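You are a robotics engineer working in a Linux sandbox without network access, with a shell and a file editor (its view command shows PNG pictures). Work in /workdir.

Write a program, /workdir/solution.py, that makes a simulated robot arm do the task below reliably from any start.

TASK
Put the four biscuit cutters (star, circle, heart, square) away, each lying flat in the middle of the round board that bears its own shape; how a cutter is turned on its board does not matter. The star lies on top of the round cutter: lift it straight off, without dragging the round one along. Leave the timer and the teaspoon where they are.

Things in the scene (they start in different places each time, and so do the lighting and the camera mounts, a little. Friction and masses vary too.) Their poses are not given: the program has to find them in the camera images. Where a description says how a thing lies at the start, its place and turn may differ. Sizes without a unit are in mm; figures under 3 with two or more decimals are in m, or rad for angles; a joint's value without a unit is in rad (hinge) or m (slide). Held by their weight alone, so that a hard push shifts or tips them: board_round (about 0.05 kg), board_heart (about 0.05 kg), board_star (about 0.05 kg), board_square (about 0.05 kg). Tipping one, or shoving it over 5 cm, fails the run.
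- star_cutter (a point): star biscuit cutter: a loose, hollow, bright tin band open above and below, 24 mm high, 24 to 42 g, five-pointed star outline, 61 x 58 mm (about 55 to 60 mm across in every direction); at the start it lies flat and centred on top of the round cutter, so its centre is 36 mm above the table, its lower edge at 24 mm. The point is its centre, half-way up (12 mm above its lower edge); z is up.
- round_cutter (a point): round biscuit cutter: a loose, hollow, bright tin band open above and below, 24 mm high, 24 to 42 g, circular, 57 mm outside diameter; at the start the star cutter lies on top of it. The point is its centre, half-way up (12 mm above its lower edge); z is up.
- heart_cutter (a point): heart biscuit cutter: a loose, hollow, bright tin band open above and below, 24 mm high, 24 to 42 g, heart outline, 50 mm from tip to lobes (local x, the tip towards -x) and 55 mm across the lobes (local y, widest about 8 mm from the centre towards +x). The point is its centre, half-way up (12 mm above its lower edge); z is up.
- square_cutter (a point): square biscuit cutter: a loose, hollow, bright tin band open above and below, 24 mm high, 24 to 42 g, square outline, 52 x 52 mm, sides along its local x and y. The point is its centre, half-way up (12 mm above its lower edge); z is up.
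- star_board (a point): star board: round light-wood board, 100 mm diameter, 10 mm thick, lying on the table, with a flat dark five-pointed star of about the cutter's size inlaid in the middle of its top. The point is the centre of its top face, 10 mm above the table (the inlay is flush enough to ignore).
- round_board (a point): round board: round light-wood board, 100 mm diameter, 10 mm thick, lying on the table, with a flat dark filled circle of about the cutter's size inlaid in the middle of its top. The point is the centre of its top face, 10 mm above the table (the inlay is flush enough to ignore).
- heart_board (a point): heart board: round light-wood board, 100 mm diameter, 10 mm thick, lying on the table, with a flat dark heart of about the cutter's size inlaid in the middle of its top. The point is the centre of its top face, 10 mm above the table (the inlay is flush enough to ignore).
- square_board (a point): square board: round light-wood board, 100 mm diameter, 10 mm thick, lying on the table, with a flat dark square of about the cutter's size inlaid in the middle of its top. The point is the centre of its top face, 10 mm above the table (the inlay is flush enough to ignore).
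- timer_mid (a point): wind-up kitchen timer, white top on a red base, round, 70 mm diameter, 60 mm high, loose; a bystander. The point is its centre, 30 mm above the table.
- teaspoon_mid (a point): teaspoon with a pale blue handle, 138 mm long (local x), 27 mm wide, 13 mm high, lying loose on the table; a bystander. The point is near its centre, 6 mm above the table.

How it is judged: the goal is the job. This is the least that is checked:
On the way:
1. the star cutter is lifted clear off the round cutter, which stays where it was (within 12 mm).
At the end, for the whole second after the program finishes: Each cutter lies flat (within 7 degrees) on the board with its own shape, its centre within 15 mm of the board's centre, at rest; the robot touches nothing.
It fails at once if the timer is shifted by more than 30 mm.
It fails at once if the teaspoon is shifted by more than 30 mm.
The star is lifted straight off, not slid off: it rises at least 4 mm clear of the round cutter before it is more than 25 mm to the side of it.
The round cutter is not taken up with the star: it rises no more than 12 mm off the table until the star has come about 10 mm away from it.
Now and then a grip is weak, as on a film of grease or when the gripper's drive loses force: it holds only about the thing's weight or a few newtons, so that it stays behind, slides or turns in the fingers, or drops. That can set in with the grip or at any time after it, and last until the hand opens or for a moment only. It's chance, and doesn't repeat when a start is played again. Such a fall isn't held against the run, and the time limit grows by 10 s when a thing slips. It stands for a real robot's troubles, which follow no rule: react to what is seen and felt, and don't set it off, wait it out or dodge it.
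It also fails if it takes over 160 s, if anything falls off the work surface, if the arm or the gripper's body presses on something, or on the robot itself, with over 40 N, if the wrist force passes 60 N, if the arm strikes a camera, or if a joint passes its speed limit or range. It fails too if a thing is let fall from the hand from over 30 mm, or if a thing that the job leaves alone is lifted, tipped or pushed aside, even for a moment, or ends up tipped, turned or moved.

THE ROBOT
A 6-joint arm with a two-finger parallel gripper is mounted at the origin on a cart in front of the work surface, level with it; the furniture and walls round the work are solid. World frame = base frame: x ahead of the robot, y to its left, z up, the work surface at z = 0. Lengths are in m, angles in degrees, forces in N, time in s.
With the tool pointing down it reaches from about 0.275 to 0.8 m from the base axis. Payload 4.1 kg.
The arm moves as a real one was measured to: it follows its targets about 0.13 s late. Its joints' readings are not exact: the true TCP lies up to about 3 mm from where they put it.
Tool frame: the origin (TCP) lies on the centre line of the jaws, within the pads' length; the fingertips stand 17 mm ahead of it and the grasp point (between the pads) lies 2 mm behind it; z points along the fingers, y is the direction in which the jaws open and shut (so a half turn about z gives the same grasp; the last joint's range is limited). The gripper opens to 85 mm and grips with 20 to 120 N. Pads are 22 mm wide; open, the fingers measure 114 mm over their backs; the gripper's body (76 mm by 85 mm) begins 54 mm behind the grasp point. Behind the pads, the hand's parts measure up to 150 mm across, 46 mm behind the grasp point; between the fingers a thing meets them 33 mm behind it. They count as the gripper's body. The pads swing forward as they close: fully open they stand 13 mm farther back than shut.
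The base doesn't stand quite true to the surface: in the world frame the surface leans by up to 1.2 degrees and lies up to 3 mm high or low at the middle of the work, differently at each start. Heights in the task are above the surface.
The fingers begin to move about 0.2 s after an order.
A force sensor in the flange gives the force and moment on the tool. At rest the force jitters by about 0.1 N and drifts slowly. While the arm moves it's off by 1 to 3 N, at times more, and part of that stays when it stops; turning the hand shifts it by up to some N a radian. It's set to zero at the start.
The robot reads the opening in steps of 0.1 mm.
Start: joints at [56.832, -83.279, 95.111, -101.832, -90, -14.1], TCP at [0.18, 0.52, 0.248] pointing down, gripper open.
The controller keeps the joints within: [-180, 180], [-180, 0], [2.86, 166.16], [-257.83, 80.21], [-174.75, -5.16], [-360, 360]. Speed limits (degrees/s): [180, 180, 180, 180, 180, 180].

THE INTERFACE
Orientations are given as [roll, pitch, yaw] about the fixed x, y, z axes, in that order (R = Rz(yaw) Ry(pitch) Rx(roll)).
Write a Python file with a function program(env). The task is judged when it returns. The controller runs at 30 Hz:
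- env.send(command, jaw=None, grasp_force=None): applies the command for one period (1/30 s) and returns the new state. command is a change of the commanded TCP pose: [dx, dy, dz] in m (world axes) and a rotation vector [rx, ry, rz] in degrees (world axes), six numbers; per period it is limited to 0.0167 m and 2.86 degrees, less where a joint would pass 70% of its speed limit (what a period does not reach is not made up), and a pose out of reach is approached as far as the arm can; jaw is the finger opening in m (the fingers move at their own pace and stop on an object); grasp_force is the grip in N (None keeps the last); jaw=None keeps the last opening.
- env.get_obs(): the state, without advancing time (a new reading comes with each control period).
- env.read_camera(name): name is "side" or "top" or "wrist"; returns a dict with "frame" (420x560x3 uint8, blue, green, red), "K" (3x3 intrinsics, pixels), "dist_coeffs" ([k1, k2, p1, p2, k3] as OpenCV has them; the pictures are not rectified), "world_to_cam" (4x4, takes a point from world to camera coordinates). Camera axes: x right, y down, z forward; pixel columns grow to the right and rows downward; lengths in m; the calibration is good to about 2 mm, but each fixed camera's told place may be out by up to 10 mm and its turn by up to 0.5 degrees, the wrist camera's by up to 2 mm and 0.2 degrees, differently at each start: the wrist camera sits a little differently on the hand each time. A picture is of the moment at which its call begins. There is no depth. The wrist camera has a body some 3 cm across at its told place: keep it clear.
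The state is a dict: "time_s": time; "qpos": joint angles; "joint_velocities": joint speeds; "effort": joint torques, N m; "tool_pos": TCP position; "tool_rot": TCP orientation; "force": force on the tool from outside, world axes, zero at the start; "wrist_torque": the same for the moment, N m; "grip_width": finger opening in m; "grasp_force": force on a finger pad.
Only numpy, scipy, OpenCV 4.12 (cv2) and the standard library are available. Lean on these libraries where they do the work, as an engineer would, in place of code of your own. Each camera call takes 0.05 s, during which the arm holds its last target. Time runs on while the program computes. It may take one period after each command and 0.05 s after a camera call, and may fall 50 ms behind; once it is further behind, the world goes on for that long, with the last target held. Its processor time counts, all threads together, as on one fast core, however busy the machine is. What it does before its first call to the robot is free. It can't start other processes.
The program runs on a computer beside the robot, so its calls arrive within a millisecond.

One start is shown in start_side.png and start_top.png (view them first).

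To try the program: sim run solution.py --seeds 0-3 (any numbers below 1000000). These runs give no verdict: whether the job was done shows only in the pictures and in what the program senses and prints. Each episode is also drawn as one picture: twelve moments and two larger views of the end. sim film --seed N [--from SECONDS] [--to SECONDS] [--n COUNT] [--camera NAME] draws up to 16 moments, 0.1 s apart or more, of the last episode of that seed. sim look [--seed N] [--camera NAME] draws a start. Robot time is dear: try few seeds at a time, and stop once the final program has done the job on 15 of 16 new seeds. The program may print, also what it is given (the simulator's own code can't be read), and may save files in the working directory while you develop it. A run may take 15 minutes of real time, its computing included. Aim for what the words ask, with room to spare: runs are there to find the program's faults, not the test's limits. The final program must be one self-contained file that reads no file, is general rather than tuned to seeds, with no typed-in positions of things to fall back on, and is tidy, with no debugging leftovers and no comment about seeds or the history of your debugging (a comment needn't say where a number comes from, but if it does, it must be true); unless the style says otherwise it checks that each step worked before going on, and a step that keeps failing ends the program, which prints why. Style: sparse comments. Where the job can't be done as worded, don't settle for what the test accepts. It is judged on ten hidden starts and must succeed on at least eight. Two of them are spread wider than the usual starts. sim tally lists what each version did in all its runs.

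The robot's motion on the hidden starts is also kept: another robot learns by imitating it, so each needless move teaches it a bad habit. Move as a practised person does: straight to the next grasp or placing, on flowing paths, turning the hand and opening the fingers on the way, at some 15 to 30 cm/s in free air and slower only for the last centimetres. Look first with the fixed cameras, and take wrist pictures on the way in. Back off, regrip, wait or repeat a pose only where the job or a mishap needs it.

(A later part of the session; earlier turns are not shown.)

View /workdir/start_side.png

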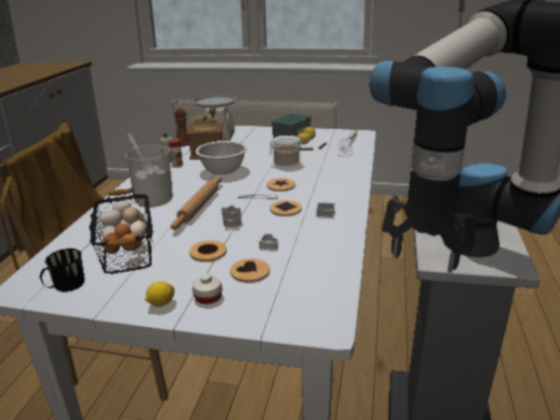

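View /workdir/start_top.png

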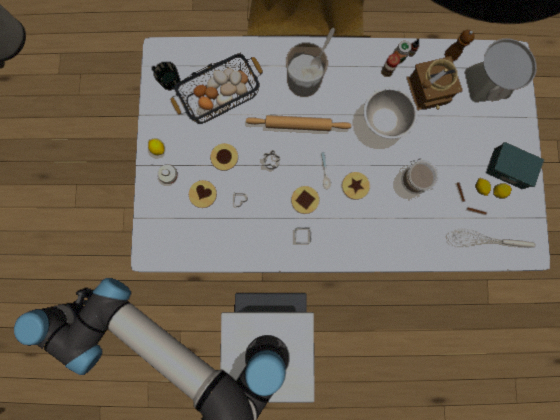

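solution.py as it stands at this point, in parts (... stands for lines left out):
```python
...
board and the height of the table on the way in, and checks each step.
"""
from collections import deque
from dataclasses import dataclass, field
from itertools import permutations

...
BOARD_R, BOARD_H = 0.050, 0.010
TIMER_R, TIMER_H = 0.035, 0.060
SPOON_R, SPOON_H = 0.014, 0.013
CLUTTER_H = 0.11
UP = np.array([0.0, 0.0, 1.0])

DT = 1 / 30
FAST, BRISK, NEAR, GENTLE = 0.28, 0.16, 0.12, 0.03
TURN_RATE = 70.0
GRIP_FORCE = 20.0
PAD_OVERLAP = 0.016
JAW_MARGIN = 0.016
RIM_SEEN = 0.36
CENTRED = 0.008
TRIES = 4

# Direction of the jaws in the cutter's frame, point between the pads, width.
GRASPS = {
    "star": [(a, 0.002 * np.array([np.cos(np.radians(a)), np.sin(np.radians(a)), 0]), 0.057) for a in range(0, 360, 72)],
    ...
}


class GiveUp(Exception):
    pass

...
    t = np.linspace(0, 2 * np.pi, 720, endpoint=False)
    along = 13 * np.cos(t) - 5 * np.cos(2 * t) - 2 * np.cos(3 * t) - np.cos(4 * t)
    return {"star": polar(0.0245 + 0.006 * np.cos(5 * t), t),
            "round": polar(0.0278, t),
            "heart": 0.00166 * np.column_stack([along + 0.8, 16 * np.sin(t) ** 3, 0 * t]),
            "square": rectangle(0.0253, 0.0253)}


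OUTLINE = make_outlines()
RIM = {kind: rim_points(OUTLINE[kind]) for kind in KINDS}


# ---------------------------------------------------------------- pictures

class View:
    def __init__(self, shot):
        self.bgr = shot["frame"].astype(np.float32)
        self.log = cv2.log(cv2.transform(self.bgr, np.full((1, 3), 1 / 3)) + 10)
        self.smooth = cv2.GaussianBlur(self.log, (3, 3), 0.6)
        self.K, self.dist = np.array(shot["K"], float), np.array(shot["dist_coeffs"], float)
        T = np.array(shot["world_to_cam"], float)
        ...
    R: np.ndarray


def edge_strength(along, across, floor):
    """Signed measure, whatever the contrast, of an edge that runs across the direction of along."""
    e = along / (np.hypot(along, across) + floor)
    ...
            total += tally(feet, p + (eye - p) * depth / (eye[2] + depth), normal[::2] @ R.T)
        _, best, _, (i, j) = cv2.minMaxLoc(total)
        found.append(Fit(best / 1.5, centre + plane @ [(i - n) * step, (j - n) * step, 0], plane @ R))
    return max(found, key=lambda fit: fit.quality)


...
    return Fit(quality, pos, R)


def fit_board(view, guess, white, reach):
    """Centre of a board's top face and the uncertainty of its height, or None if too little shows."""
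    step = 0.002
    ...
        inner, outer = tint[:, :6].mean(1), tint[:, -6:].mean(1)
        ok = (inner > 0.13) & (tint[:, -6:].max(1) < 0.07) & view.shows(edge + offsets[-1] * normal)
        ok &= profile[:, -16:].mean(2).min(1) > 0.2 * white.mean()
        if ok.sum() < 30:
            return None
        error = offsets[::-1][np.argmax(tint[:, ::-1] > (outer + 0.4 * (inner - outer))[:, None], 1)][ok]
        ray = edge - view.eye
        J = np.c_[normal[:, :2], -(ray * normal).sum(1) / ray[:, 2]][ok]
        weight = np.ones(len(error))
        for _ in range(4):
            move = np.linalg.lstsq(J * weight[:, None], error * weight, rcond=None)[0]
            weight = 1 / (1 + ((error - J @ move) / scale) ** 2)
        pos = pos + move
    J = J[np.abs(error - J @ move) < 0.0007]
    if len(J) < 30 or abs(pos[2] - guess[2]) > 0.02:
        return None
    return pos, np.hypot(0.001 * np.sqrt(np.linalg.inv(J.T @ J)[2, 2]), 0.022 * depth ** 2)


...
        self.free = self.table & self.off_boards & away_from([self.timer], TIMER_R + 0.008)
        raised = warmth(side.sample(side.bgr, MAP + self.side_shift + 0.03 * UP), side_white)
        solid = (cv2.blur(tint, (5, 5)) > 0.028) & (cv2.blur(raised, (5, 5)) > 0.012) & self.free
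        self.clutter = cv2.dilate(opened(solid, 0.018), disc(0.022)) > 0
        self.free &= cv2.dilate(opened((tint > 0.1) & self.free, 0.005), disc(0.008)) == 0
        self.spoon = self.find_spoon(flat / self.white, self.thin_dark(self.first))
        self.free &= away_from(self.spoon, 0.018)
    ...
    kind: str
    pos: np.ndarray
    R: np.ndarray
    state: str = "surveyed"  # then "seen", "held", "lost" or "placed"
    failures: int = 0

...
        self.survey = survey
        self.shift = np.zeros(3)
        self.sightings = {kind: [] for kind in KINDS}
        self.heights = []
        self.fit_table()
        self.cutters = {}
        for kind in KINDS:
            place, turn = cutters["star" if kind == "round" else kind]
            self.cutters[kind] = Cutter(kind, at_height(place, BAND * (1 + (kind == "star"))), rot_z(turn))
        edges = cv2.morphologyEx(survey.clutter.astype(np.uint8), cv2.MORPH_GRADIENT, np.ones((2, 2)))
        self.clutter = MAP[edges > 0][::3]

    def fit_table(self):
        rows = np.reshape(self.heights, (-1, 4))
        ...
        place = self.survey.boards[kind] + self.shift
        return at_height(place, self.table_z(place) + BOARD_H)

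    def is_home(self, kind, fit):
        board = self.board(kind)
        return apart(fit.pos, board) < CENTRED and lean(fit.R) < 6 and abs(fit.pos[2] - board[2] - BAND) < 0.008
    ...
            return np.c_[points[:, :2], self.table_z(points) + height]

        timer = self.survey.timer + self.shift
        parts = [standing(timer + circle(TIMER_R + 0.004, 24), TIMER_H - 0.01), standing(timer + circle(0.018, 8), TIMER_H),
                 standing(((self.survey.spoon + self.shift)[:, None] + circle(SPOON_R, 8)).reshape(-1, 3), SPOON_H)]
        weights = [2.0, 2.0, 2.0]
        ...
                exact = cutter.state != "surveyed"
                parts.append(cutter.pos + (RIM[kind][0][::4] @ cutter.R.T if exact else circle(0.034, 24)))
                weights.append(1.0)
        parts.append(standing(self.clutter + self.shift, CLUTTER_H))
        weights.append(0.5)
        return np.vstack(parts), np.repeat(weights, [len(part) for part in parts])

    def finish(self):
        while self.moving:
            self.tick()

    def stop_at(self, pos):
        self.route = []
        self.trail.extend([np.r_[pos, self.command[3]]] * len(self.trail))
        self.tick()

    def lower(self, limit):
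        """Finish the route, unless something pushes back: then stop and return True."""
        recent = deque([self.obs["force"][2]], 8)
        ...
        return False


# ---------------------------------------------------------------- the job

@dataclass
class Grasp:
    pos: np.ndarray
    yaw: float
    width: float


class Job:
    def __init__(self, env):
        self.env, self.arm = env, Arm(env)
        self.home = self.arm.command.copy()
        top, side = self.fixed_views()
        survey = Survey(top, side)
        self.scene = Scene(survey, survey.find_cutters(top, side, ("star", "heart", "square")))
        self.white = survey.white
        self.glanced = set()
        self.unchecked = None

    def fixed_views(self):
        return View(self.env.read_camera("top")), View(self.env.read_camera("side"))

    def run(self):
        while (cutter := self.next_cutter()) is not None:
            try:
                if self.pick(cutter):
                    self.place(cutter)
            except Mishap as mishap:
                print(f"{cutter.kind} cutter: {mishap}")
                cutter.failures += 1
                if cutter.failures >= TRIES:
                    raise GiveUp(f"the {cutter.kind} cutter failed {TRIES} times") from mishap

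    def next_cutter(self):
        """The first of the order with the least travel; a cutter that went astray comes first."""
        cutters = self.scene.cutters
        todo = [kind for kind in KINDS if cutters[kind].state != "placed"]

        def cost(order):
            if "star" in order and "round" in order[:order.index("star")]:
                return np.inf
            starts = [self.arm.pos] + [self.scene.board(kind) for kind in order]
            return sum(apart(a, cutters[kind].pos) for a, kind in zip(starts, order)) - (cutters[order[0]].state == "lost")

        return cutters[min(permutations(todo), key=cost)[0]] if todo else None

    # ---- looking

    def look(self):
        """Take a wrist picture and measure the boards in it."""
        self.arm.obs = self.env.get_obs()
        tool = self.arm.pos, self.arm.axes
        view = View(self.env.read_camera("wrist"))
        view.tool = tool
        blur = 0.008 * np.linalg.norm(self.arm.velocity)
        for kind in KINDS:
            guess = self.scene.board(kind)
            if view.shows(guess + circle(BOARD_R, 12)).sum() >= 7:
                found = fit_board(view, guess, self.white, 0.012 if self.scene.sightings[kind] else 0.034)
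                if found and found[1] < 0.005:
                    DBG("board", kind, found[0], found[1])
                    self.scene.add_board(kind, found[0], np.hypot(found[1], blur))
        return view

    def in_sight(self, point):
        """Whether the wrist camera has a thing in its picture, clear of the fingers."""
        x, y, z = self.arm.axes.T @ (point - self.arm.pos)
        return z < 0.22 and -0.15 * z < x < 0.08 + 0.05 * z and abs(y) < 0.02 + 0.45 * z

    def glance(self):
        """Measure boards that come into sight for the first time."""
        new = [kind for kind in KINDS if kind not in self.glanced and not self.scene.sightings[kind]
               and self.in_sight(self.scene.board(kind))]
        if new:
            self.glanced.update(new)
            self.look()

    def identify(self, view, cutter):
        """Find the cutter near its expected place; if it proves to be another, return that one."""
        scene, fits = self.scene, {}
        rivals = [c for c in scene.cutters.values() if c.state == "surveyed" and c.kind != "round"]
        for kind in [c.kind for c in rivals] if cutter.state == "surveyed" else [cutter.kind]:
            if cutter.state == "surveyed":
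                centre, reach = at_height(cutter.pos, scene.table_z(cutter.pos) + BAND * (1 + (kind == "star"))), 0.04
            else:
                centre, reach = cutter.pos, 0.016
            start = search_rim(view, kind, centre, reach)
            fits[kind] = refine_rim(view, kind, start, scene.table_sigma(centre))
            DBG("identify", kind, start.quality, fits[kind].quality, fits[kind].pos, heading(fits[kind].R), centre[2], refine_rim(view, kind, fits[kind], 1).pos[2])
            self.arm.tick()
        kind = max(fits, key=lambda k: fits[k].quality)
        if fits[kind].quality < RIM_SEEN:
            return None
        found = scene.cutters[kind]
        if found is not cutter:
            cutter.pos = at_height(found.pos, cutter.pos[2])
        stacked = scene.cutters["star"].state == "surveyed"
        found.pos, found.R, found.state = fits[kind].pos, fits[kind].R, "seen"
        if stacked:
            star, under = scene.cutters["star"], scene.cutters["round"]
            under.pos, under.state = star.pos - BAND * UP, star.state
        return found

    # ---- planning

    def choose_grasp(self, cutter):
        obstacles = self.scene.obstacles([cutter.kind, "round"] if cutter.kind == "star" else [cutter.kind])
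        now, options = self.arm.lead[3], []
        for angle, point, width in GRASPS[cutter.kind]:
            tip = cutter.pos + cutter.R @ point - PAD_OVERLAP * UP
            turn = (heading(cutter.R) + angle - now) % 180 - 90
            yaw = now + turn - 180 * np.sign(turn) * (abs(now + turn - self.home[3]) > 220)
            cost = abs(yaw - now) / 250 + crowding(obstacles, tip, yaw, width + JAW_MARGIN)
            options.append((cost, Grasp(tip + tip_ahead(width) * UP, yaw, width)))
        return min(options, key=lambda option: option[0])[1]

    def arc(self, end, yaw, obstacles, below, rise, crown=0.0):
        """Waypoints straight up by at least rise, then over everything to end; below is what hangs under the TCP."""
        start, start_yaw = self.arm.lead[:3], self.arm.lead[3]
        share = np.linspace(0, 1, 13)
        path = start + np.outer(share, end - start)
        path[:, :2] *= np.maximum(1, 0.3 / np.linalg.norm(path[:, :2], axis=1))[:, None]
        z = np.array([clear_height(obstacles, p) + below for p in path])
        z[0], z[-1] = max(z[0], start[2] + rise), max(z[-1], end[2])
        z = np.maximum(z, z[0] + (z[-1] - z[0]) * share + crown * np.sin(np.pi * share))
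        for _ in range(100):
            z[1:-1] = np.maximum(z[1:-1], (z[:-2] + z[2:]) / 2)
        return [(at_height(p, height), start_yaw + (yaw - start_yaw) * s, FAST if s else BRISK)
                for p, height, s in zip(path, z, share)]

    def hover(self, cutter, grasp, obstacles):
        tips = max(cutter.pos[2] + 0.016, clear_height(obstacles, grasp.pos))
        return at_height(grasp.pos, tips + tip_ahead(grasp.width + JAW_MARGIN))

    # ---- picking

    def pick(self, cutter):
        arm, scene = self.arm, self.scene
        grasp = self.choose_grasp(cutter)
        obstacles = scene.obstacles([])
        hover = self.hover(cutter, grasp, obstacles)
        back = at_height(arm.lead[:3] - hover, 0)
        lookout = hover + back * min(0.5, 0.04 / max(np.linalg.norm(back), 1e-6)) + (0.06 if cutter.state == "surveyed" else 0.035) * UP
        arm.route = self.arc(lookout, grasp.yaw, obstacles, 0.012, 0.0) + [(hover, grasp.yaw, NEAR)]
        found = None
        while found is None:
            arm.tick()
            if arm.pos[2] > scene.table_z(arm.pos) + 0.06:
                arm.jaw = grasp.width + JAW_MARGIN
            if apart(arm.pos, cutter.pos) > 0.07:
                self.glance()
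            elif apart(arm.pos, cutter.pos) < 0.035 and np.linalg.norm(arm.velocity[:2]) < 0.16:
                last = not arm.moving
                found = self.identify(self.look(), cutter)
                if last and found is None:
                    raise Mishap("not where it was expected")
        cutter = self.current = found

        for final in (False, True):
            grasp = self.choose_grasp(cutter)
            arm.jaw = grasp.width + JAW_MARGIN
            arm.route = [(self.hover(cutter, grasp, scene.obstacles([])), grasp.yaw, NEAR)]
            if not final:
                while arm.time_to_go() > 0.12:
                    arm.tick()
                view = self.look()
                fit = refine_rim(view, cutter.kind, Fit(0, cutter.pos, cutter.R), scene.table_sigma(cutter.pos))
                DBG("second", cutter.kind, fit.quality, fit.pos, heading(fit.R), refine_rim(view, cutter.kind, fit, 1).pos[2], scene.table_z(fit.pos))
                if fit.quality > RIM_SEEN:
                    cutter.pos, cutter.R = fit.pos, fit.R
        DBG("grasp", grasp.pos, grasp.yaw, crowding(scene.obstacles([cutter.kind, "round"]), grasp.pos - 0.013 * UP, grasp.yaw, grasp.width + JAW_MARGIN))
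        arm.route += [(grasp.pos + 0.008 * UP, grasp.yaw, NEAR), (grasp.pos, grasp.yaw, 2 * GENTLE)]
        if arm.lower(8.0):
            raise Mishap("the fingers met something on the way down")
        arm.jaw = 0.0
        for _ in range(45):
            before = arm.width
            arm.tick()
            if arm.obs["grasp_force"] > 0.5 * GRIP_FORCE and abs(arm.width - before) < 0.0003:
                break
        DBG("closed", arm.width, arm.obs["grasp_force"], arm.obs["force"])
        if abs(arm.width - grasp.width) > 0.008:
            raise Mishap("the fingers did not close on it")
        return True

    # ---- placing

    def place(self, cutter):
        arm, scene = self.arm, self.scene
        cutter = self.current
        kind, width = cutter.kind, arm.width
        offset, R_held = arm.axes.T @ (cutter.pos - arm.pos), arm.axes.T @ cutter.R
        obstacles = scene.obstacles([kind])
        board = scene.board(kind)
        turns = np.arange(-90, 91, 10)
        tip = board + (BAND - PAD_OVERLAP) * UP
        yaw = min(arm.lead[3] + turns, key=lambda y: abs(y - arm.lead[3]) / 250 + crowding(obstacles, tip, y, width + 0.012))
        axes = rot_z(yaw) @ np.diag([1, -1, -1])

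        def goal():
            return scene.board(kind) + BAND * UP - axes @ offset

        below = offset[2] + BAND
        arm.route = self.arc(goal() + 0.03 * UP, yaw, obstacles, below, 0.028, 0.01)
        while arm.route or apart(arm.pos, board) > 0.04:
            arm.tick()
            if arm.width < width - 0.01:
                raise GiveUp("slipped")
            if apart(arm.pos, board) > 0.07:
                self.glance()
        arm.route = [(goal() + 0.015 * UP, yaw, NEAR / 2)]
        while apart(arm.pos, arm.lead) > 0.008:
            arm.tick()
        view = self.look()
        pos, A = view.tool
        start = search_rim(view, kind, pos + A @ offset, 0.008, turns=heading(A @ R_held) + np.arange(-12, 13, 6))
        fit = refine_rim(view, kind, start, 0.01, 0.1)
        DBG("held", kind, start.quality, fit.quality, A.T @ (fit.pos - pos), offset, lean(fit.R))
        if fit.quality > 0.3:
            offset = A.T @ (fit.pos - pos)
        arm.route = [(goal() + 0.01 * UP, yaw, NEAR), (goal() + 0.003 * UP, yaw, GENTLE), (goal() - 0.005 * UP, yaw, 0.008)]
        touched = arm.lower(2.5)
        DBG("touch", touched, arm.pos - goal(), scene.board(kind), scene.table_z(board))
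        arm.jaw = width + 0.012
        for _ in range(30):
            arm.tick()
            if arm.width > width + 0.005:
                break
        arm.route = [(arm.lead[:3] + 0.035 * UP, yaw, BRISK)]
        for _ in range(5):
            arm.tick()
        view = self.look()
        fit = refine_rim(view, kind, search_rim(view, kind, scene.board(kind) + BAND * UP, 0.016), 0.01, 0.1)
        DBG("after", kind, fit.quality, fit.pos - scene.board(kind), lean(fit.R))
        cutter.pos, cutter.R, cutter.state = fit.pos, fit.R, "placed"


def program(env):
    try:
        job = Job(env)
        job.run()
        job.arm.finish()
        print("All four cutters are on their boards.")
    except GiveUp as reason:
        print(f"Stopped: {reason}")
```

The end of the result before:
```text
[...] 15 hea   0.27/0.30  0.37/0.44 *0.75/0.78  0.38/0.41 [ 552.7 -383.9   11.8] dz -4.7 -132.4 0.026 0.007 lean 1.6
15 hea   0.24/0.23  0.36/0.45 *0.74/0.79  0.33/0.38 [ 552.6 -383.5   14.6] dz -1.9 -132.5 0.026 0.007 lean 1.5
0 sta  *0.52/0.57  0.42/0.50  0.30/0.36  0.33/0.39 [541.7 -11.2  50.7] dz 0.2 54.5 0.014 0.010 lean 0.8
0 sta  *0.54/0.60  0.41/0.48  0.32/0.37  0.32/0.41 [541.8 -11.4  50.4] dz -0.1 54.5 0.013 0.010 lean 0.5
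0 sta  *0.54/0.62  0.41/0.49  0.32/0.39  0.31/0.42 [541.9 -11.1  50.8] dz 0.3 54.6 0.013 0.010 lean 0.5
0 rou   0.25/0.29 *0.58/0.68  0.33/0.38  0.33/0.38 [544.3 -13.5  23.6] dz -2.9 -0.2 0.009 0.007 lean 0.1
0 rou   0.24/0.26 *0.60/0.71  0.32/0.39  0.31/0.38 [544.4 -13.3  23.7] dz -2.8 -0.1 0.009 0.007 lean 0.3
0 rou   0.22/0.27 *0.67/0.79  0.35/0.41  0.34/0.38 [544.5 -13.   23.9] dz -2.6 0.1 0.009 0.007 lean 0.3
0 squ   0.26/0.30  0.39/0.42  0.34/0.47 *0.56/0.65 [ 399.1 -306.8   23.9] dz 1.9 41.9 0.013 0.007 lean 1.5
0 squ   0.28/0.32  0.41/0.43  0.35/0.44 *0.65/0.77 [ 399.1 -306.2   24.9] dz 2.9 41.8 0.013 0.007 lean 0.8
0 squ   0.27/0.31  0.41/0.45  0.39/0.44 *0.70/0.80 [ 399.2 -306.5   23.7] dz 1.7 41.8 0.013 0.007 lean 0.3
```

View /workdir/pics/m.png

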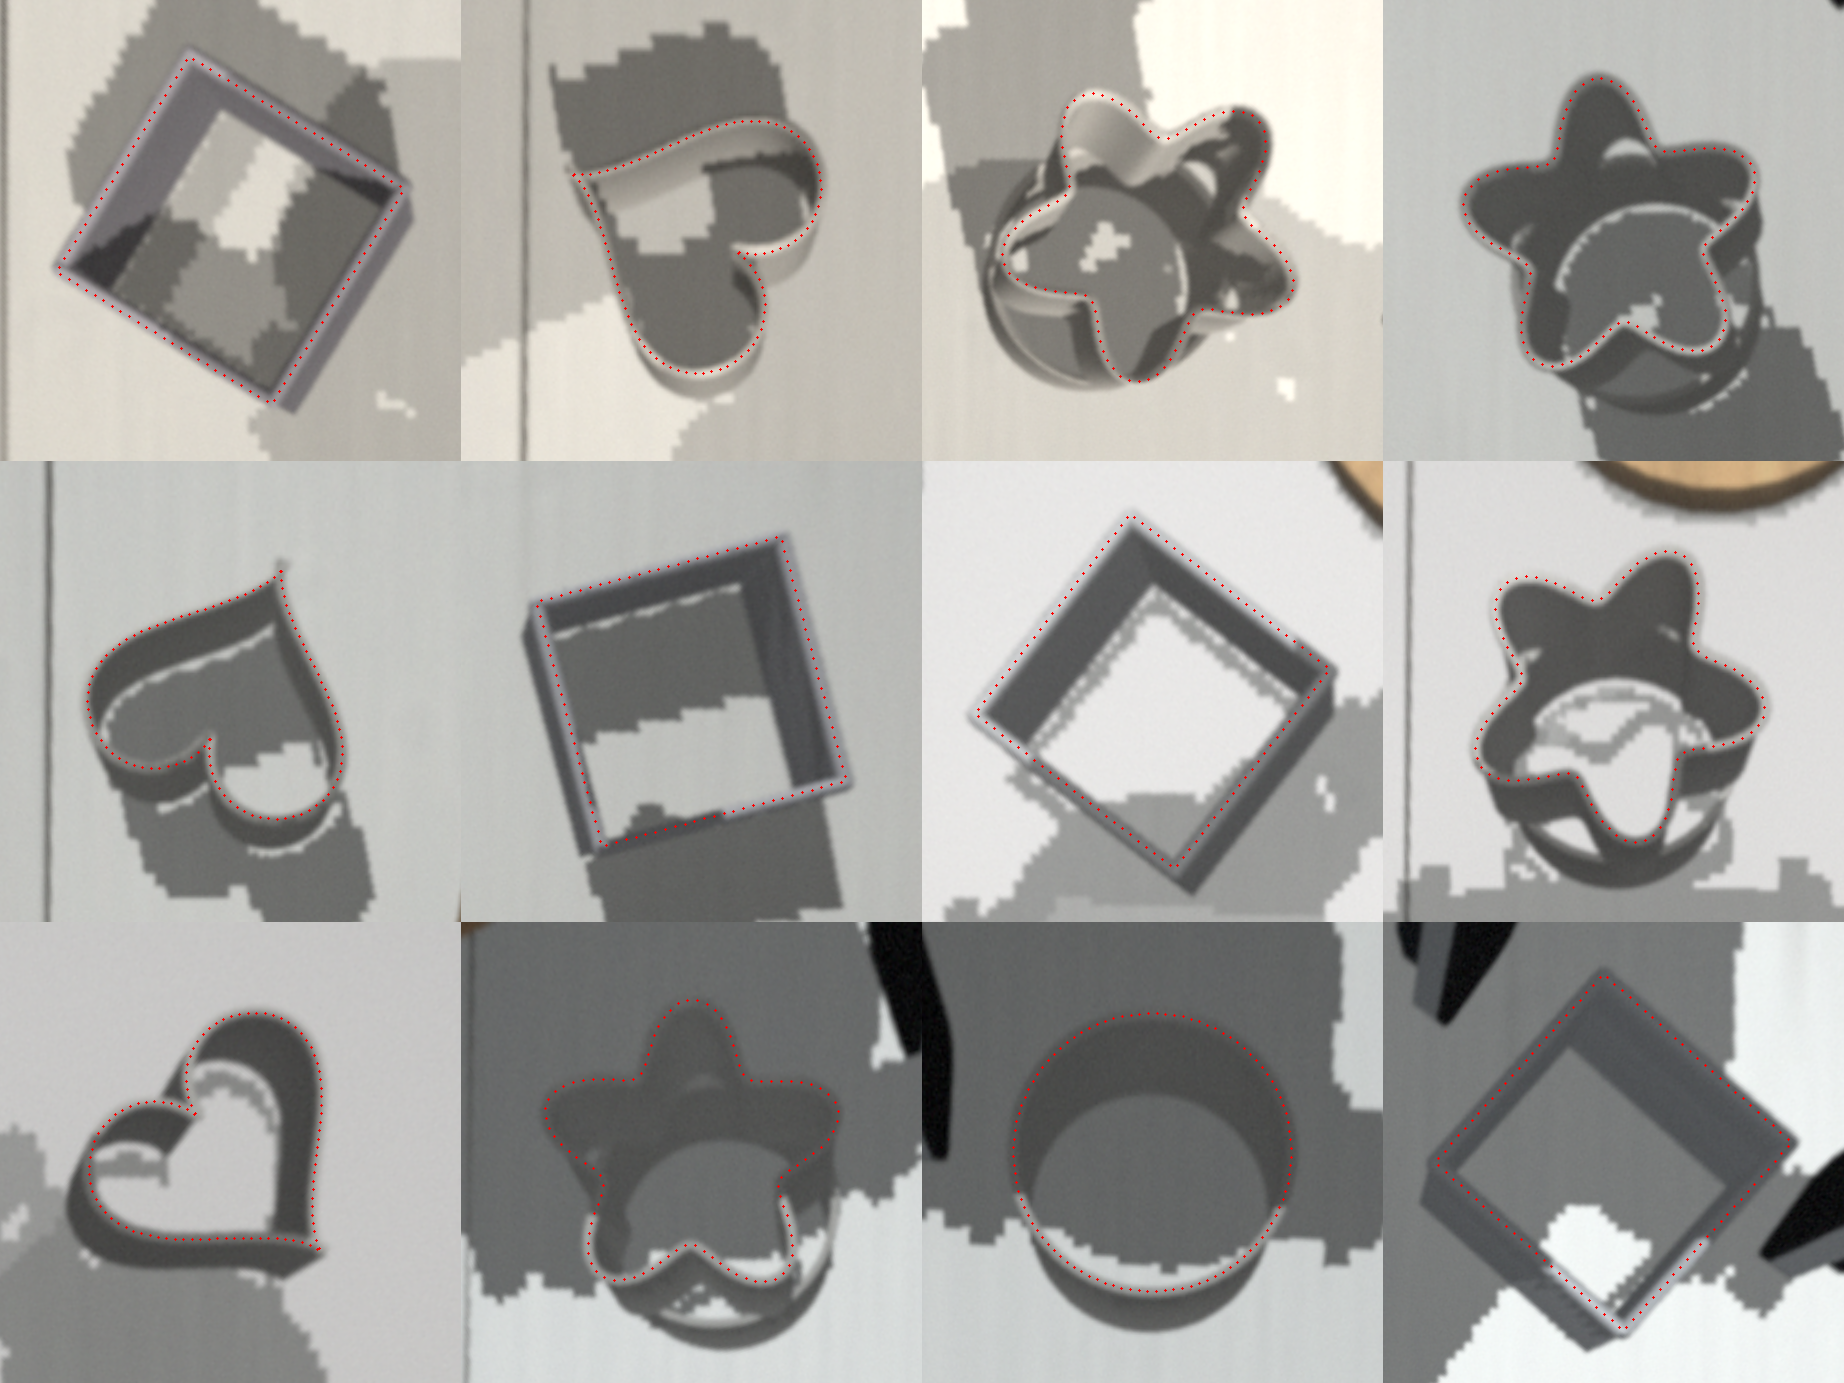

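```bash
cd /workdir; cat > edit2.py <<'E'
s=open('solution.py').read()
def rep(a,b):
    global s
    assert s.count(a)==1,(a,s.count(a)); s=s.replace(a,b)
rep('0.00166 *','0.00164 *');rep('polar(0.0278, t)','polar(0.0275, t)')
rep('RIM_SEEN = 0.36','RIM_SEEN = 0.53')
rep('CLUTTER_H = 0.11\n','')
rep('FAST, BRISK, NEAR, GENTLE = 0.28, 0.16, 0.12, 0.03','FAST, BRISK, NEAR, SLOW, TOUCH = 0.28, 0.18, 0.13, 0.06, 0.015')
# board fit with a height prior
rep('def fit_board(view, guess, white, reach):','def fit_board(view, guess, z_sigma, white, reach):')
rep('''        for _ in range(4):
            move = np.linalg.lstsq(J * weight[:, None], error * weight, rcond=None)[0]
''','''        prior = 0.001 / z_sigma
        for _ in range(4):
            move = np.linalg.lstsq(np.vstack([J * weight[:, None], prior * UP]),
                                   np.r_[error * weight, prior * (guess[2] - pos[2])], rcond=None)[0]
''')
rep('''        if ok.sum() < 30:''','''        if ok.sum() < 24:''')
rep('if len(J) < 30 or','if len(J) < 24 or')
rep('''    return pos, np.hypot(0.001 * np.sqrt(np.linalg.inv(J.T @ J)[2, 2]), 0.022 * depth ** 2)''',
'''    return pos, np.hypot(0.001 * np.sqrt(np.linalg.inv(J.T @ J + 1e-3 * np.eye(3))[2, 2]), 0.022 * depth ** 2)''')
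# clutter heights
rep('''        self.clutter = cv2.dilate(opened(solid, 0.018), disc(0.022)) > 0
''','''        solid = opened(solid, 0.018)
        self.clutter = cv2.dilate(solid, disc(0.022)) > 0
        # Clutter is taken to be somewhat taller than it is wide.
        self.clutter_height = cv2.dilate(np.minimum(2.8 * CELL * cv2.distanceTransform(solid, cv2.DIST_L2, 3), 0.12), np.ones((71, 71)))
''')
rep('''        self.clutter = MAP[edges > 0][::3]
''','''        self.clutter, self.clutter_height = MAP[edges > 0][::3], survey.clutter_height[edges > 0][::3]
''')
rep('standing(self.clutter + self.shift, CLUTTER_H)','standing(self.clutter + self.shift, self.clutter_height)')
rep('''standing(timer + circle(TIMER_R + 0.004, 24), TIMER_H - 0.01), standing(timer + circle(0.018, 8), TIMER_H),''',
'''standing(timer + circle(TIMER_R + 0.004, 24), TIMER_H - 0.01), standing(timer + circle(0.018, 8), TIMER_H + 0.006),''')
rep('''    state: str = "surveyed"  # then "seen", "held", "lost" or "placed"''','''    state: str = "surveyed"  # then "seen", "lost" or "placed"''')
rep('''    def is_home(self, kind, fit):''','''    def stacked(self, cutter):
        """Whether this is the star, still on the round cutter as it began."""
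        return cutter.kind == "star" and self.star_untouched

    def floor(self, cutter, place):
        """Height of whatever a fingertip would come down on beside a cutter."""
        tops = [self.board(kind)[2] for kind in KINDS if apart(self.board(kind), place) < BOARD_R + 0.012]
        tops += [other.pos[2] for other in self.beneath(cutter)]
        return max(tops + [self.table_z(place)])

    def beneath(self, cutter):
        return [other for other in self.cutters.values()
                if other.state != "lost" and apart(other.pos, cutter.pos) < 0.03 and other.pos[2] < cutter.pos[2] - 0.008]

    def is_home(self, kind, fit):''')
rep('''        self.heights = []
''','''        self.heights = []
        self.star_untouched = True
''')
rep('from dataclasses import dataclass, field','from dataclasses import dataclass')
rep('# Direction of the jaws in the cutter\'s frame, point between the pads, width.','# Direction of the jaws in the cutter\'s frame, point between the pads, width.')
a=s.index('# ---------------------------------------------------------------- the job')
s=s[:a]+'''# ---------------------------------------------------------------- the job

@dataclass
class Grasp:
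    pos: np.ndarray
    yaw: float
    width: float


class Job:
    def __init__(self, env):
        self.env, self.arm = env, Arm(env)
        self.home = self.arm.command.copy()
        top, side = self.fixed_views()
        survey = Survey(top, side)
        self.scene = Scene(survey, survey.find_cutters(top, side, ("star", "heart", "square")))
        self.glanced = set()

    def fixed_views(self):
        return View(self.env.read_camera("top")), View(self.env.read_camera("side"))

    def run(self):
        while (cutter := self.next_cutter()) is not None:
            try:
                cutter = self.approach(cutter)
                if self.scene.is_home(cutter.kind, cutter):
                    cutter.state = "placed"
                else:
                    self.pick(cutter)
                    self.place(cutter)
            except Mishap as mishap:
                print(f"{cutter.kind} cutter: {mishap}")
                cutter.failures += 1
                if cutter.failures >= TRIES:
                    raise GiveUp(f"the {cutter.kind} cutter failed {TRIES} times, last because {mishap}") from mishap

    def next_cutter(self):
        """The first of the order with the least travel; a cutter that went astray comes first."""
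        cutters = self.scene.cutters
        todo = [kind for kind in KINDS if cutters[kind].state != "placed"]

        def cost(order):
            if "star" in order and "round" in order[:order.index("star")] and self.scene.star_untouched:
                return np.inf
            starts = [self.arm.pos] + [self.scene.board(kind) for kind in order]
            travel = sum(apart(a, cutters[kind].pos) for a, kind in zip(starts, order))
            return travel - 10 * cutters[order[0]].failures

        return cutters[min(permutations(todo), key=cost)[0]] if todo else None

    # ---- looking

    def look(self):
        """Take a wrist picture and measure the boards in it."""
        arm, scene = self.arm, self.scene
        arm.obs = self.env.get_obs()
        view = View(self.env.read_camera("wrist"))
        blur = 0.008 * np.linalg.norm(arm.velocity)
        for kind in KINDS:
            guess = scene.board(kind)
            if view.shows(guess + circle(BOARD_R, 12)).sum() >= 7:
                reach = 0.012 if scene.sightings[kind] else 0.034
                found = fit_board(view, guess, 2 * scene.table_sigma(guess), scene.survey.white, reach)
                if found and found[1] < 0.01:
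                    DBG("board", kind, found[0], found[1])
                    scene.add_board(kind, found[0], np.hypot(found[1], blur))
        return view

    def glance(self):
        """Measure boards as they first come into the part of the picture that is clear of the fingers."""
        for kind in KINDS:
            x, y, z = self.arm.axes.T @ (self.scene.board(kind) - self.arm.pos)
            in_sight = z < 0.2 and 0.04 - 0.35 * z < x < 0.07 + 0.05 * z and abs(y) < 0.02 + 0.45 * z
            if in_sight and kind not in self.glanced and not self.scene.sightings[kind]:
                self.glanced.add(kind)
                self.look()

    def match(self, view, kind, centre, reach, z_sigma, tilt_sigma=0.005, plane=np.eye(3), turns=None, stacked=False):
        start = search_rim(view, kind, centre, reach, plane, turns, stacked)
        fit = refine_rim(view, kind, start, z_sigma, tilt_sigma, stacked)
        DBG("match", kind, start.quality, fit.quality, fit.pos, heading(fit.R), lean(fit.R), centre[2])
        self.arm.tick()
        return fit

    def identify(self, view, expected):
        """Find out which cutter lies at a surveyed place, and just where."""
        scene, fits = self.scene, {}
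        for other in sorted(scene.cutters.values(), key=lambda c: c is not expected):
            if other.state == "surveyed" and other.kind != "round":
                stacked = scene.stacked(other)
                centre = at_height(expected.pos, scene.table_z(expected.pos) + BAND * (1 + stacked))
                fits[other.kind] = self.match(view, other.kind, centre, 0.04, scene.table_sigma(centre), stacked=stacked)
                if fits[other.kind].quality > RIM_SEEN + 0.08:
                    break
        found = scene.cutters[max(fits, key=lambda kind: fits[kind].quality)]
        if fits[found.kind].quality < RIM_SEEN:
            return None
        expected.pos = at_height(found.pos, expected.pos[2])
        scene.record(found, fits[found.kind])
        return found

    def search_lost(self, view, cutter):
        """Look widely for a cutter that may lie on the table, on a board or on another cutter, flat or leaning."""
        scene = self.scene

        def match(centre, reach, plane=np.eye(3)):
            return self.match(view, cutter.kind, centre, reach, 0.01, 0.15, plane)

        ground = at_height(cutter.pos, scene.table_z(cutter.pos))
        best = best_fit(match(ground + height * UP, 0.06) for height in (BAND, BAND + BOARD_H, 2 * BAND))
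        for tilt, height in ((12, 0.03), (25, 0.036), (25, 0.046)):
            if best.quality < RIM_SEEN + 0.08:
                planes = Rotation.from_rotvec(circle(tilt, 8), degrees=True).as_matrix()
                best = best_fit([best] + [match(ground + height * UP, 0.05, plane) for plane in planes])
        return best

    def sight(self, cutter):
        """Take a picture of a cutter; return it, or the one that lies in its place, or None."""
        view, scene = self.look(), self.scene
        if cutter.state == "surveyed":
            return self.identify(view, cutter)
        if cutter.state == "lost":
            fit = self.search_lost(view, cutter)
        else:
            fit = self.match(view, cutter.kind, cutter.pos, 0.016, 0.003, plane=rot_z(-heading(cutter.R)).T if False else np.eye(3), stacked=scene.stacked(cutter))
        if fit.quality < RIM_SEEN:
            return None
        scene.record(cutter, fit)
        return cutter

    def resurvey(self, cutter):
        """Clear the fixed cameras' view and look for a cutter with them."""
        arm, scene = self.arm, self.scene
        arm.route = self.arc(self.home[:3], self.home[3], scene.obstacles([]), 0.02, 0.0)
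        arm.finish()
        taken = [other.pos - scene.shift for other in scene.cutters.values() if other is not cutter and other.state != "lost"]
        place, _ = scene.survey.find_cutters(*self.fixed_views(), [cutter.kind], taken)[cutter.kind]
        scene.lose(cutter, place + scene.shift)

    # ---- planning

    def choose_grasp(self, cutter):
        scene, now, options = self.scene, self.arm.lead[3], []
        obstacles = scene.obstacles([cutter.kind] + [other.kind for other in scene.beneath(cutter)])
        for angle, point, width, drawback in GRASPS[cutter.kind]:
            turn = (heading(cutter.R) + angle - now) % 180 - 90
            yaw = now + turn - 180 * np.sign(turn) * (abs(now + turn - self.home[3]) > 220)
            tip = cutter.pos + cutter.R @ (point - 0.008 * UP) - (PAD_OVERLAP - 0.008) * UP
            cost = drawback + abs(yaw - now) / 250 + crowding(obstacles, tip, yaw, width + JAW_MARGIN)
            options.append((cost, tip, yaw, width))
        _, tip, yaw, width = min(options, key=lambda option: option[0])
        fingers = tip + np.outer([-1, 1], rot_z(yaw)[:, 1] * (width / 2 + 0.008))
        tip[2] = max(tip[2], *(scene.floor(cutter, finger) + 0.003 for finger in fingers))
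        return Grasp(tip + tip_ahead(width) * UP, yaw, width)

    def arc(self, end, yaw, obstacles, below, rise, crown=0.0):
        """Waypoints straight up by at least rise, then over everything to end; below is what hangs under the TCP."""
        start, start_yaw = self.arm.lead[:3], self.arm.lead[3]
        share = np.linspace(0, 1, 17)
        path = start + np.outer(share, end - start)
        path[1:-1, :2] *= np.maximum(1, 0.3 / np.linalg.norm(path[1:-1, :2], axis=1))[:, None]
        z = np.array([clear_height(obstacles, p) + below for p in path])
        z[0], z[-1] = max(z[0], start[2] + rise), max(z[-1], end[2])
        z = np.maximum(z, z[0] + (z[-1] - z[0]) * share + crown * np.sin(np.pi * share))
        for _ in range(150):
            z[1:-1] = np.maximum(z[1:-1], (z[:-2] + z[2:]) / 2)
        return [(at_height(p, height), start_yaw + (yaw - start_yaw) * s, FAST if s else BRISK)
                for p, height, s in zip(path, z, share)]

    def hover(self, cutter, grasp):
        tips = max(cutter.pos[2] + 0.016 + 0.0005 * lean(cutter.R), clear_height(self.scene.obstacles([]), grasp.pos))
        return at_height(grasp.pos, tips + tip_ahead(grasp.width + JAW_MARGIN))

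    # ---- picking

    def approach(self, cutter):
        """Come in over a cutter, hand turned and opened for it, until the wrist camera has it."""
        arm, scene = self.arm, self.scene
        if cutter.state == "lost":
            arm.jaw = 0.085
            arm.route = self.arc(at_height(cutter.pos, scene.table_z(cutter.pos) + 0.125), arm.lead[3], scene.obstacles([]), 0.02, 0.03)
            arm.finish()
            found = self.sight(cutter)
            if found is None:
                self.resurvey(cutter)
                raise Mishap("it is not to be seen there lying flat")
            return found

        grasp = self.choose_grasp(cutter)
        hover = self.hover(cutter, grasp)
        back = at_height(arm.lead[:3] - hover, 0)
        lookout = hover + back * 0.04 / max(np.linalg.norm(back), 0.08) + (0.055 if cutter.state == "surveyed" else 0.035) * UP
        arm.route = self.arc(lookout, grasp.yaw, scene.obstacles([]), 0.012, 0.0) + [(hover, grasp.yaw, NEAR)]
        arm.jaw = grasp.width + JAW_MARGIN
        while True:
            arm.tick()
            arrived = not arm.moving
            if apart(arm.pos, hover) > 0.07:
                self.glance()
            elif arrived or apart(arm.pos, hover) < 0.035 and np.linalg.norm(arm.velocity[:2]) < 0.16:
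                if (found := self.sight(cutter)) is not None:
                    return found
                if arrived:
                    scene.lose(cutter, cutter.pos)
                    raise Mishap("it is not where it was expected")

    def head_for(self, cutter):
        grasp = self.choose_grasp(cutter)
        self.arm.jaw = grasp.width + JAW_MARGIN
        self.arm.route = [(self.hover(cutter, grasp), grasp.yaw, NEAR)]
        return grasp

    def pick(self, cutter):
        arm, scene = self.arm, self.scene
        grasp = self.head_for(cutter)
        if arm.time_to_go() > 0.2:
            while arm.time_to_go() > 0.15:
                arm.tick()
            fit = refine_rim(self.look(), cutter.kind, cutter, 0.002, stacked=scene.stacked(cutter))
            DBG("second", cutter.kind, fit.quality, fit.pos, heading(fit.R), scene.table_z(fit.pos))
            if fit.quality > RIM_SEEN:
                scene.record(cutter, fit)
                grasp = self.head_for(cutter)
        DBG("grasp", grasp.pos, grasp.yaw, grasp.width, crowding(scene.obstacles([cutter.kind, "round"]), grasp.pos - 0.013 * UP, grasp.yaw, grasp.width + JAW_MARGIN))
        # Line up before the fingertips pass the rim.
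        hover = arm.route[0][0]
        while apart(arm.command, hover) > 0.012 or abs(arm.command[3] - grasp.yaw) > 12 or arm.width < arm.jaw - 0.004:
            arm.tick()
        arm.route += [(grasp.pos + 0.008 * UP, grasp.yaw, NEAR), (grasp.pos, grasp.yaw, SLOW)]
        if arm.lower(8.0):
            scene.lose(cutter, cutter.pos)
            raise Mishap("the fingers met something on the way down")
        if cutter.kind == "star":
            scene.star_untouched = False
        arm.close()
        DBG("closed", arm.width, arm.obs["grasp_force"], arm.obs["force"])
        if abs(arm.width - grasp.width) > 0.009:
            arm.release(grasp.width + JAW_MARGIN)
            scene.lose(cutter, cutter.pos)
            raise Mishap("the fingers did not close on it")

    # ---- placing

    def check_hold(self, cutter, width):
        """Raise a mishap if the fingers have closed on nothing."""
        arm = self.arm
        if arm.width > width - 0.003:
            self.last_held = arm.pos
        elif arm.width < width - 0.014:
            arm.route = []
            self.scene.lose(cutter, self.last_held)
            raise Mishap("it slipped from the fingers")

    def pose_in_hand(self, kind, offset, axes):
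        """Where the held cutter is in the tool frame, allowing for its having slid or tipped; None if unclear."""
        view, tool_pos, tool_axes = self.look(), self.arm.pos, self.arm.axes
        turn = heading(tool_axes @ axes)
        fit = self.match(view, kind, tool_pos + tool_axes @ offset, 0.008, 0.01, 0.1, turns=turn + np.arange(-12, 13, 6))
        if fit.quality < RIM_SEEN:
            planes = Rotation.from_rotvec(np.outer([0, -20, 20, -40, 40], tool_axes[:, 1]), degrees=True).as_matrix()
            fit = best_fit(self.match(view, kind, tool_pos + tool_axes @ offset - 0.007 * UP, 0.02, 0.01, 0.2, plane) for plane in planes)
        if fit.quality < RIM_SEEN:
            return None
        return tool_axes.T @ (fit.pos - tool_pos), tool_axes.T @ fit.R

    def place(self, cutter):
        arm, scene = self.arm, self.scene
        kind, width = cutter.kind, arm.width
        offset, axes = arm.axes.T @ (cutter.pos - arm.pos), arm.axes.T @ cutter.R
        obstacles = scene.obstacles([kind])
        tip = scene.board(kind) + (BAND - PAD_OVERLAP) * UP
        turn = min(range(-90, 91, 5), key=lambda t: abs(t) / 250 + crowding(obstacles, tip, arm.lead[3] + t, width + RELEASE_MARGIN))
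        yaw = arm.lead[3] + turn
        hand = rot_z(yaw) @ np.diag([1, -1, -1])

        def goal():
            """The TCP's place when the cutter is over the middle of its board and just touches it."""
            R = hand @ axes
            foot = (RIM[kind][0] - BAND * UP) @ R.T
            return scene.board(kind) - hand @ offset + at_height(R[:, 2] * BAND / 2, -foot[:, 2].min())

        self.last_held = arm.pos
        below = goal()[2] - scene.board(kind)[2]
        above = goal()
        arm.route = self.arc(above + 0.035 * UP, yaw, obstacles, below, 0.028, 0.01) + [(above + 0.018 * UP, yaw, SLOW)]
        while len(arm.route) > 1 or apart(arm.pos, above) > 0.02:
            arm.tick()
            self.check_hold(cutter, width)
            if apart(arm.pos, above) > 0.07:
                self.glance()

        seen = self.pose_in_hand(kind, offset, axes)
        DBG("held", kind, seen and seen[0], offset, arm.width, arm.obs["grasp_force"])
        self.check_hold(cutter, width)
        if seen:
            offset, axes = seen
            arm.route = [(goal() + 0.012 * UP, yaw, NEAR), (goal() + 0.003 * UP, yaw, SLOW)]
        else:
            arm.route = [(at_height(goal(), arm.lead[2]), yaw, NEAR), (goal() + 0.003 * UP, yaw, 2 * TOUCH)]
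        lowest = scene.board(kind)[2] + 0.002 + tip_ahead(width)
        arm.route.append((at_height(goal(), max(goal()[2] - 0.006, lowest)), yaw, TOUCH))
        touched = arm.lower(2.5, lambda: self.check_hold(cutter, width))
        DBG("touch", touched, arm.pos - goal(), scene.board(kind), scene.table_z(above))
        arm.release(width + RELEASE_MARGIN)

        arm.route = [(arm.lead[:3] + 0.04 * UP, yaw, BRISK)]
        for _ in range(4):
            arm.tick()
        fit = self.match(self.look(), kind, scene.board(kind) + BAND * UP, 0.02, 0.005, 0.1)
        DBG("after", kind, fit.quality, fit.pos - scene.board(kind), lean(fit.R))
        if fit.quality < RIM_SEEN or not scene.is_home(kind, fit):
            scene.lose(cutter, scene.board(kind))
            raise Mishap("it does not lie flat in the middle of its board")
        cutter.pos, cutter.R, cutter.state = fit.pos, fit.R, "placed"


def program(env):
    job = None
    try:
        job = Job(env)
        job.run()
        print("All four cutters are on their boards.")
    except GiveUp as reason:
        print(f"Stopped: {reason}.")
    if job:
        job.arm.finish()
'''
rep(', plane=rot_z(-heading(cutter.R)).T if False else np.eye(3)','')
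rep('JAW_MARGIN = 0.016','JAW_MARGIN, RELEASE_MARGIN = 0.016, 0.012')
a=s.index('# Direction of the jaws');b=s.index('class GiveUp')
s=s[:a]+s[b:]
rep('''RIM = {kind: rim_points(OUTLINE[kind]) for kind in KINDS}
''','''RIM = {kind: rim_points(OUTLINE[kind]) for kind in KINDS}

# Direction of the jaws in the cutter's frame, point between the pads, width, drawback.
GRASPS = {
    "star": [(a, polar(0.002, np.radians(a)), 0.057, 0) for a in range(0, 360, 72)],
    "round": [(a, np.zeros(3), 0.056, 0) for a in range(0, 180, 3)],
    "heart": [(0, np.array([-0.003, 0, 0]), 0.050, 0), (90, np.array([0.005, 0, 0]), 0.055, 0.08)],
    "square": [(0, np.zeros(3), 0.052, 0), (90, np.zeros(3), 0.052, 0)],
}
''')
rep('''def edge_strength(''','''def best_fit(fits):
    return max(fits, key=lambda fit: fit.quality)


def edge_strength(''')
rep('''    return max(found, key=lambda fit: fit.quality)''','''    return best_fit(found)''')
rep('''    def floor(self,''','''    def record(self, cutter, fit):
        cutter.pos, cutter.R, cutter.state = fit.pos, fit.R, "seen"
        if self.star_untouched:
            star, under = self.cutters["star"], self.cutters["round"]
            under.pos, under.state = star.pos - BAND * UP, star.state

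    def lose(self, cutter, near):
        """Note that a cutter has to be looked for, and that it may have knocked placed ones."""
        cutter.pos, cutter.state = near, "lost"
        for other in self.cutters.values():
            if other.state == "placed" and apart(other.pos, near) < 0.075:
                other.state = "seen"

    def floor(self,''')
rep('''    def lower(self, limit):''','''    def close(self):
        self.jaw = 0.0
        for count in range(45):
            before = self.width
            self.tick()
            if abs(self.width - before) < 0.0003 and (self.obs["grasp_force"] > GRIP_FORCE / 2 or count > 20):
                break

    def release(self, opening):
        self.jaw, held = opening, self.width
        for _ in range(30):
            self.tick()
            if self.width > (held + opening) / 2:
                break

    def lower(self, limit, watch=lambda: None):''')
rep('''            self.tick()
            if self.obs["force"][2] -''','''            self.tick()
            watch()
            if self.obs["force"][2] -''')
rep('''        self.glanced = set()
''','''        self.glanced = set()
        self.last_held = None
''')
open('solution.py','w').write(s)
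E
python3 edit2.py; cat solution.py harness.py > dev.py; sim run dev.py --seeds 0
```

```text
seed 0: ran (23.27 s, 0.36 s of it while the program computed)
  peaks (forces smoothed over 0.04 s; joint_speed as a share of its limit): {'wrist_N': 21.47, 'joint_speed': 0.44}
  printed:
    2.49 board heart [471.3, 103.6, 14.1] 0.0018
    3.11 board heart [471.3, 103.1, 14.0] 0.0011
    3.11 match star 0.4859 0.5837 [541.8, -11.1, 50.8] 54.499 0.0092 0.0507
    3.19 match heart 0.3154 0.401 [554.3, -21.8, 26.5] 137.9599 0.0139 0.0267
    3.23 match square 0.3356 0.3612 [545.1, -11.2, 27.5] 6.7469 0.0136 0.0267
    3.26 grasp [543.7, -11.7, 47.3] 72.499 0.057 0.0
    4.29 closed 0.0562 19.4759 [-1650.6, 812.4, 3512.2]
    5.72 board star [656.9, 267.2, 15.6] 0.0009
    5.72 match star 0.647 0.7649 [652.1, 248.3, 79.4] 73.3546 0.716 0.0799
    5.81 held star [-0.1, -1.8, -2.8] [0.0, -2.2, -3.3] 0.0561 20.3564
    6.54 touch True [0.1, 0.0, -0.2] [656.9, 267.2, 15.6] 0.0052
    6.94 board star [657.1, 266.8, 15.3] 0.0007
    6.94 match star 0.5305 0.7727 [657.3, 266.8, 39.9] 3.0325 0.3406 0.0393
    7.03 after star 0.7727 [0.2, 0.0, 24.6] 0.3406
    8.32 board heart [471.6, 103.0, 12.8] 0.0011
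    8.32 match round 0.6071 0.6794 [544.4, -12.2, 25.8] -0.284 0.0055 0.0268
    8.41 grasp [544.4, -12.2, 22.6] 92.716 0.056 0.0
    9.44 closed 0.0558 20.7203 [-3752.9, -56.3, 3820.3]
    10.78 board round [586.0, -276.8, 11.7] 0.0015
    10.78 match round 0.7337 0.8104 [579.6, -261.9, 69.9] -0.0083 0.7047 0.0692
    10.86 held round [0.5, 0.9, -3.6] [0.1, -0.2, -3.0] 0.0558 21.3199
    11.72 touch True [0.2, -0.2, -2.5] [586.0, -276.8, 11.7] 0.0014
    12.12 board round [586.2, -276.9, 10.7] 0.0011
    12.12 match round 0.7543 0.8535 [586.1, -277.2, 33.4] 0.1427 0.433 0.0348
    12.21 after round 0.8535 [-0.1, -0.3, 22.7] 0.433
    13.14 board round [586.3, -275.9, 11.2] 0.0052
    13.14 match square 0.5684 0.6467 [399.2, -306.7, 24.1] 41.8782 0.0249 0.024
    13.22 grasp [399.2, -306.7, 21.5] 131.8782 0.052 0.0
    14.32 closed 0.0515 21.8324 [-5983.1, -1506.4, 1312.2]
    15.36 board square [457.9, -133.0, 10.6] 0.0009
    15.36 match square 0.701 0.7937 [451.3, -147.4, 69.3] 41.9631 0.4274 0.07
    15.44 held square [-0.1, 0.9, -1.8] [0.1, 0.0, -2.5] 0.0515 21.6671
    16.14 touch True [0.5, -0.3, 0.1] [457.9, -133.0, 10.6] 0.0013
    16.54 board square [457.8, -133.1, 12.0] 0.0011
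    16.54 match square 0.7042 0.8026 [457.8, -133.0, 35.7] 41.9011 0.6573 0.0358
    16.62 after square 0.8026 [0.0, 0.1, 23.9] 0.6573
    17.66 board round [587.4, -276.7, 10.2] 0.0014
    17.66 match heart 0.6664 0.706 [683.5, -135.2, 26.1] -107.6649 0.0166 0.0261
    17.74 grasp [684.4, -132.4, 23.7] 162.3351 0.05 0.0
    18.88 closed 0.0484 20.4392 [-7233.5, -5139.2, 1391.7]
    20.38 board heart [472.5, 105.2, 13.7] 0.0009
    20.38 match heart 0.6111 0.7271 [484.2, 90.2, 72.1] -107.0257 1.0652 0.0722
    20.46 held heart [-0.0, -2.3, -2.0] [0.2, -3.0, -2.1] 0.0484 20.4677
    21.16 touch True [0.3, -0.0, -0.1] [471.6, 103.5, 13.5] 0.0035
    21.56 board heart [472.9, 105.2, 13.4] 0.0007
    21.56 match heart 0.6148 0.7321 [471.7, 103.1, 37.9] -107.2445 1.2808 0.0374
    21.64 after heart 0.7321 [-1.1, -2.0, 24.5] 1.2808
    All four cutters are on their boards.
    log 1
seed 0 drawn, picture: /workdir/pics/film_6_0.png
1 run
```

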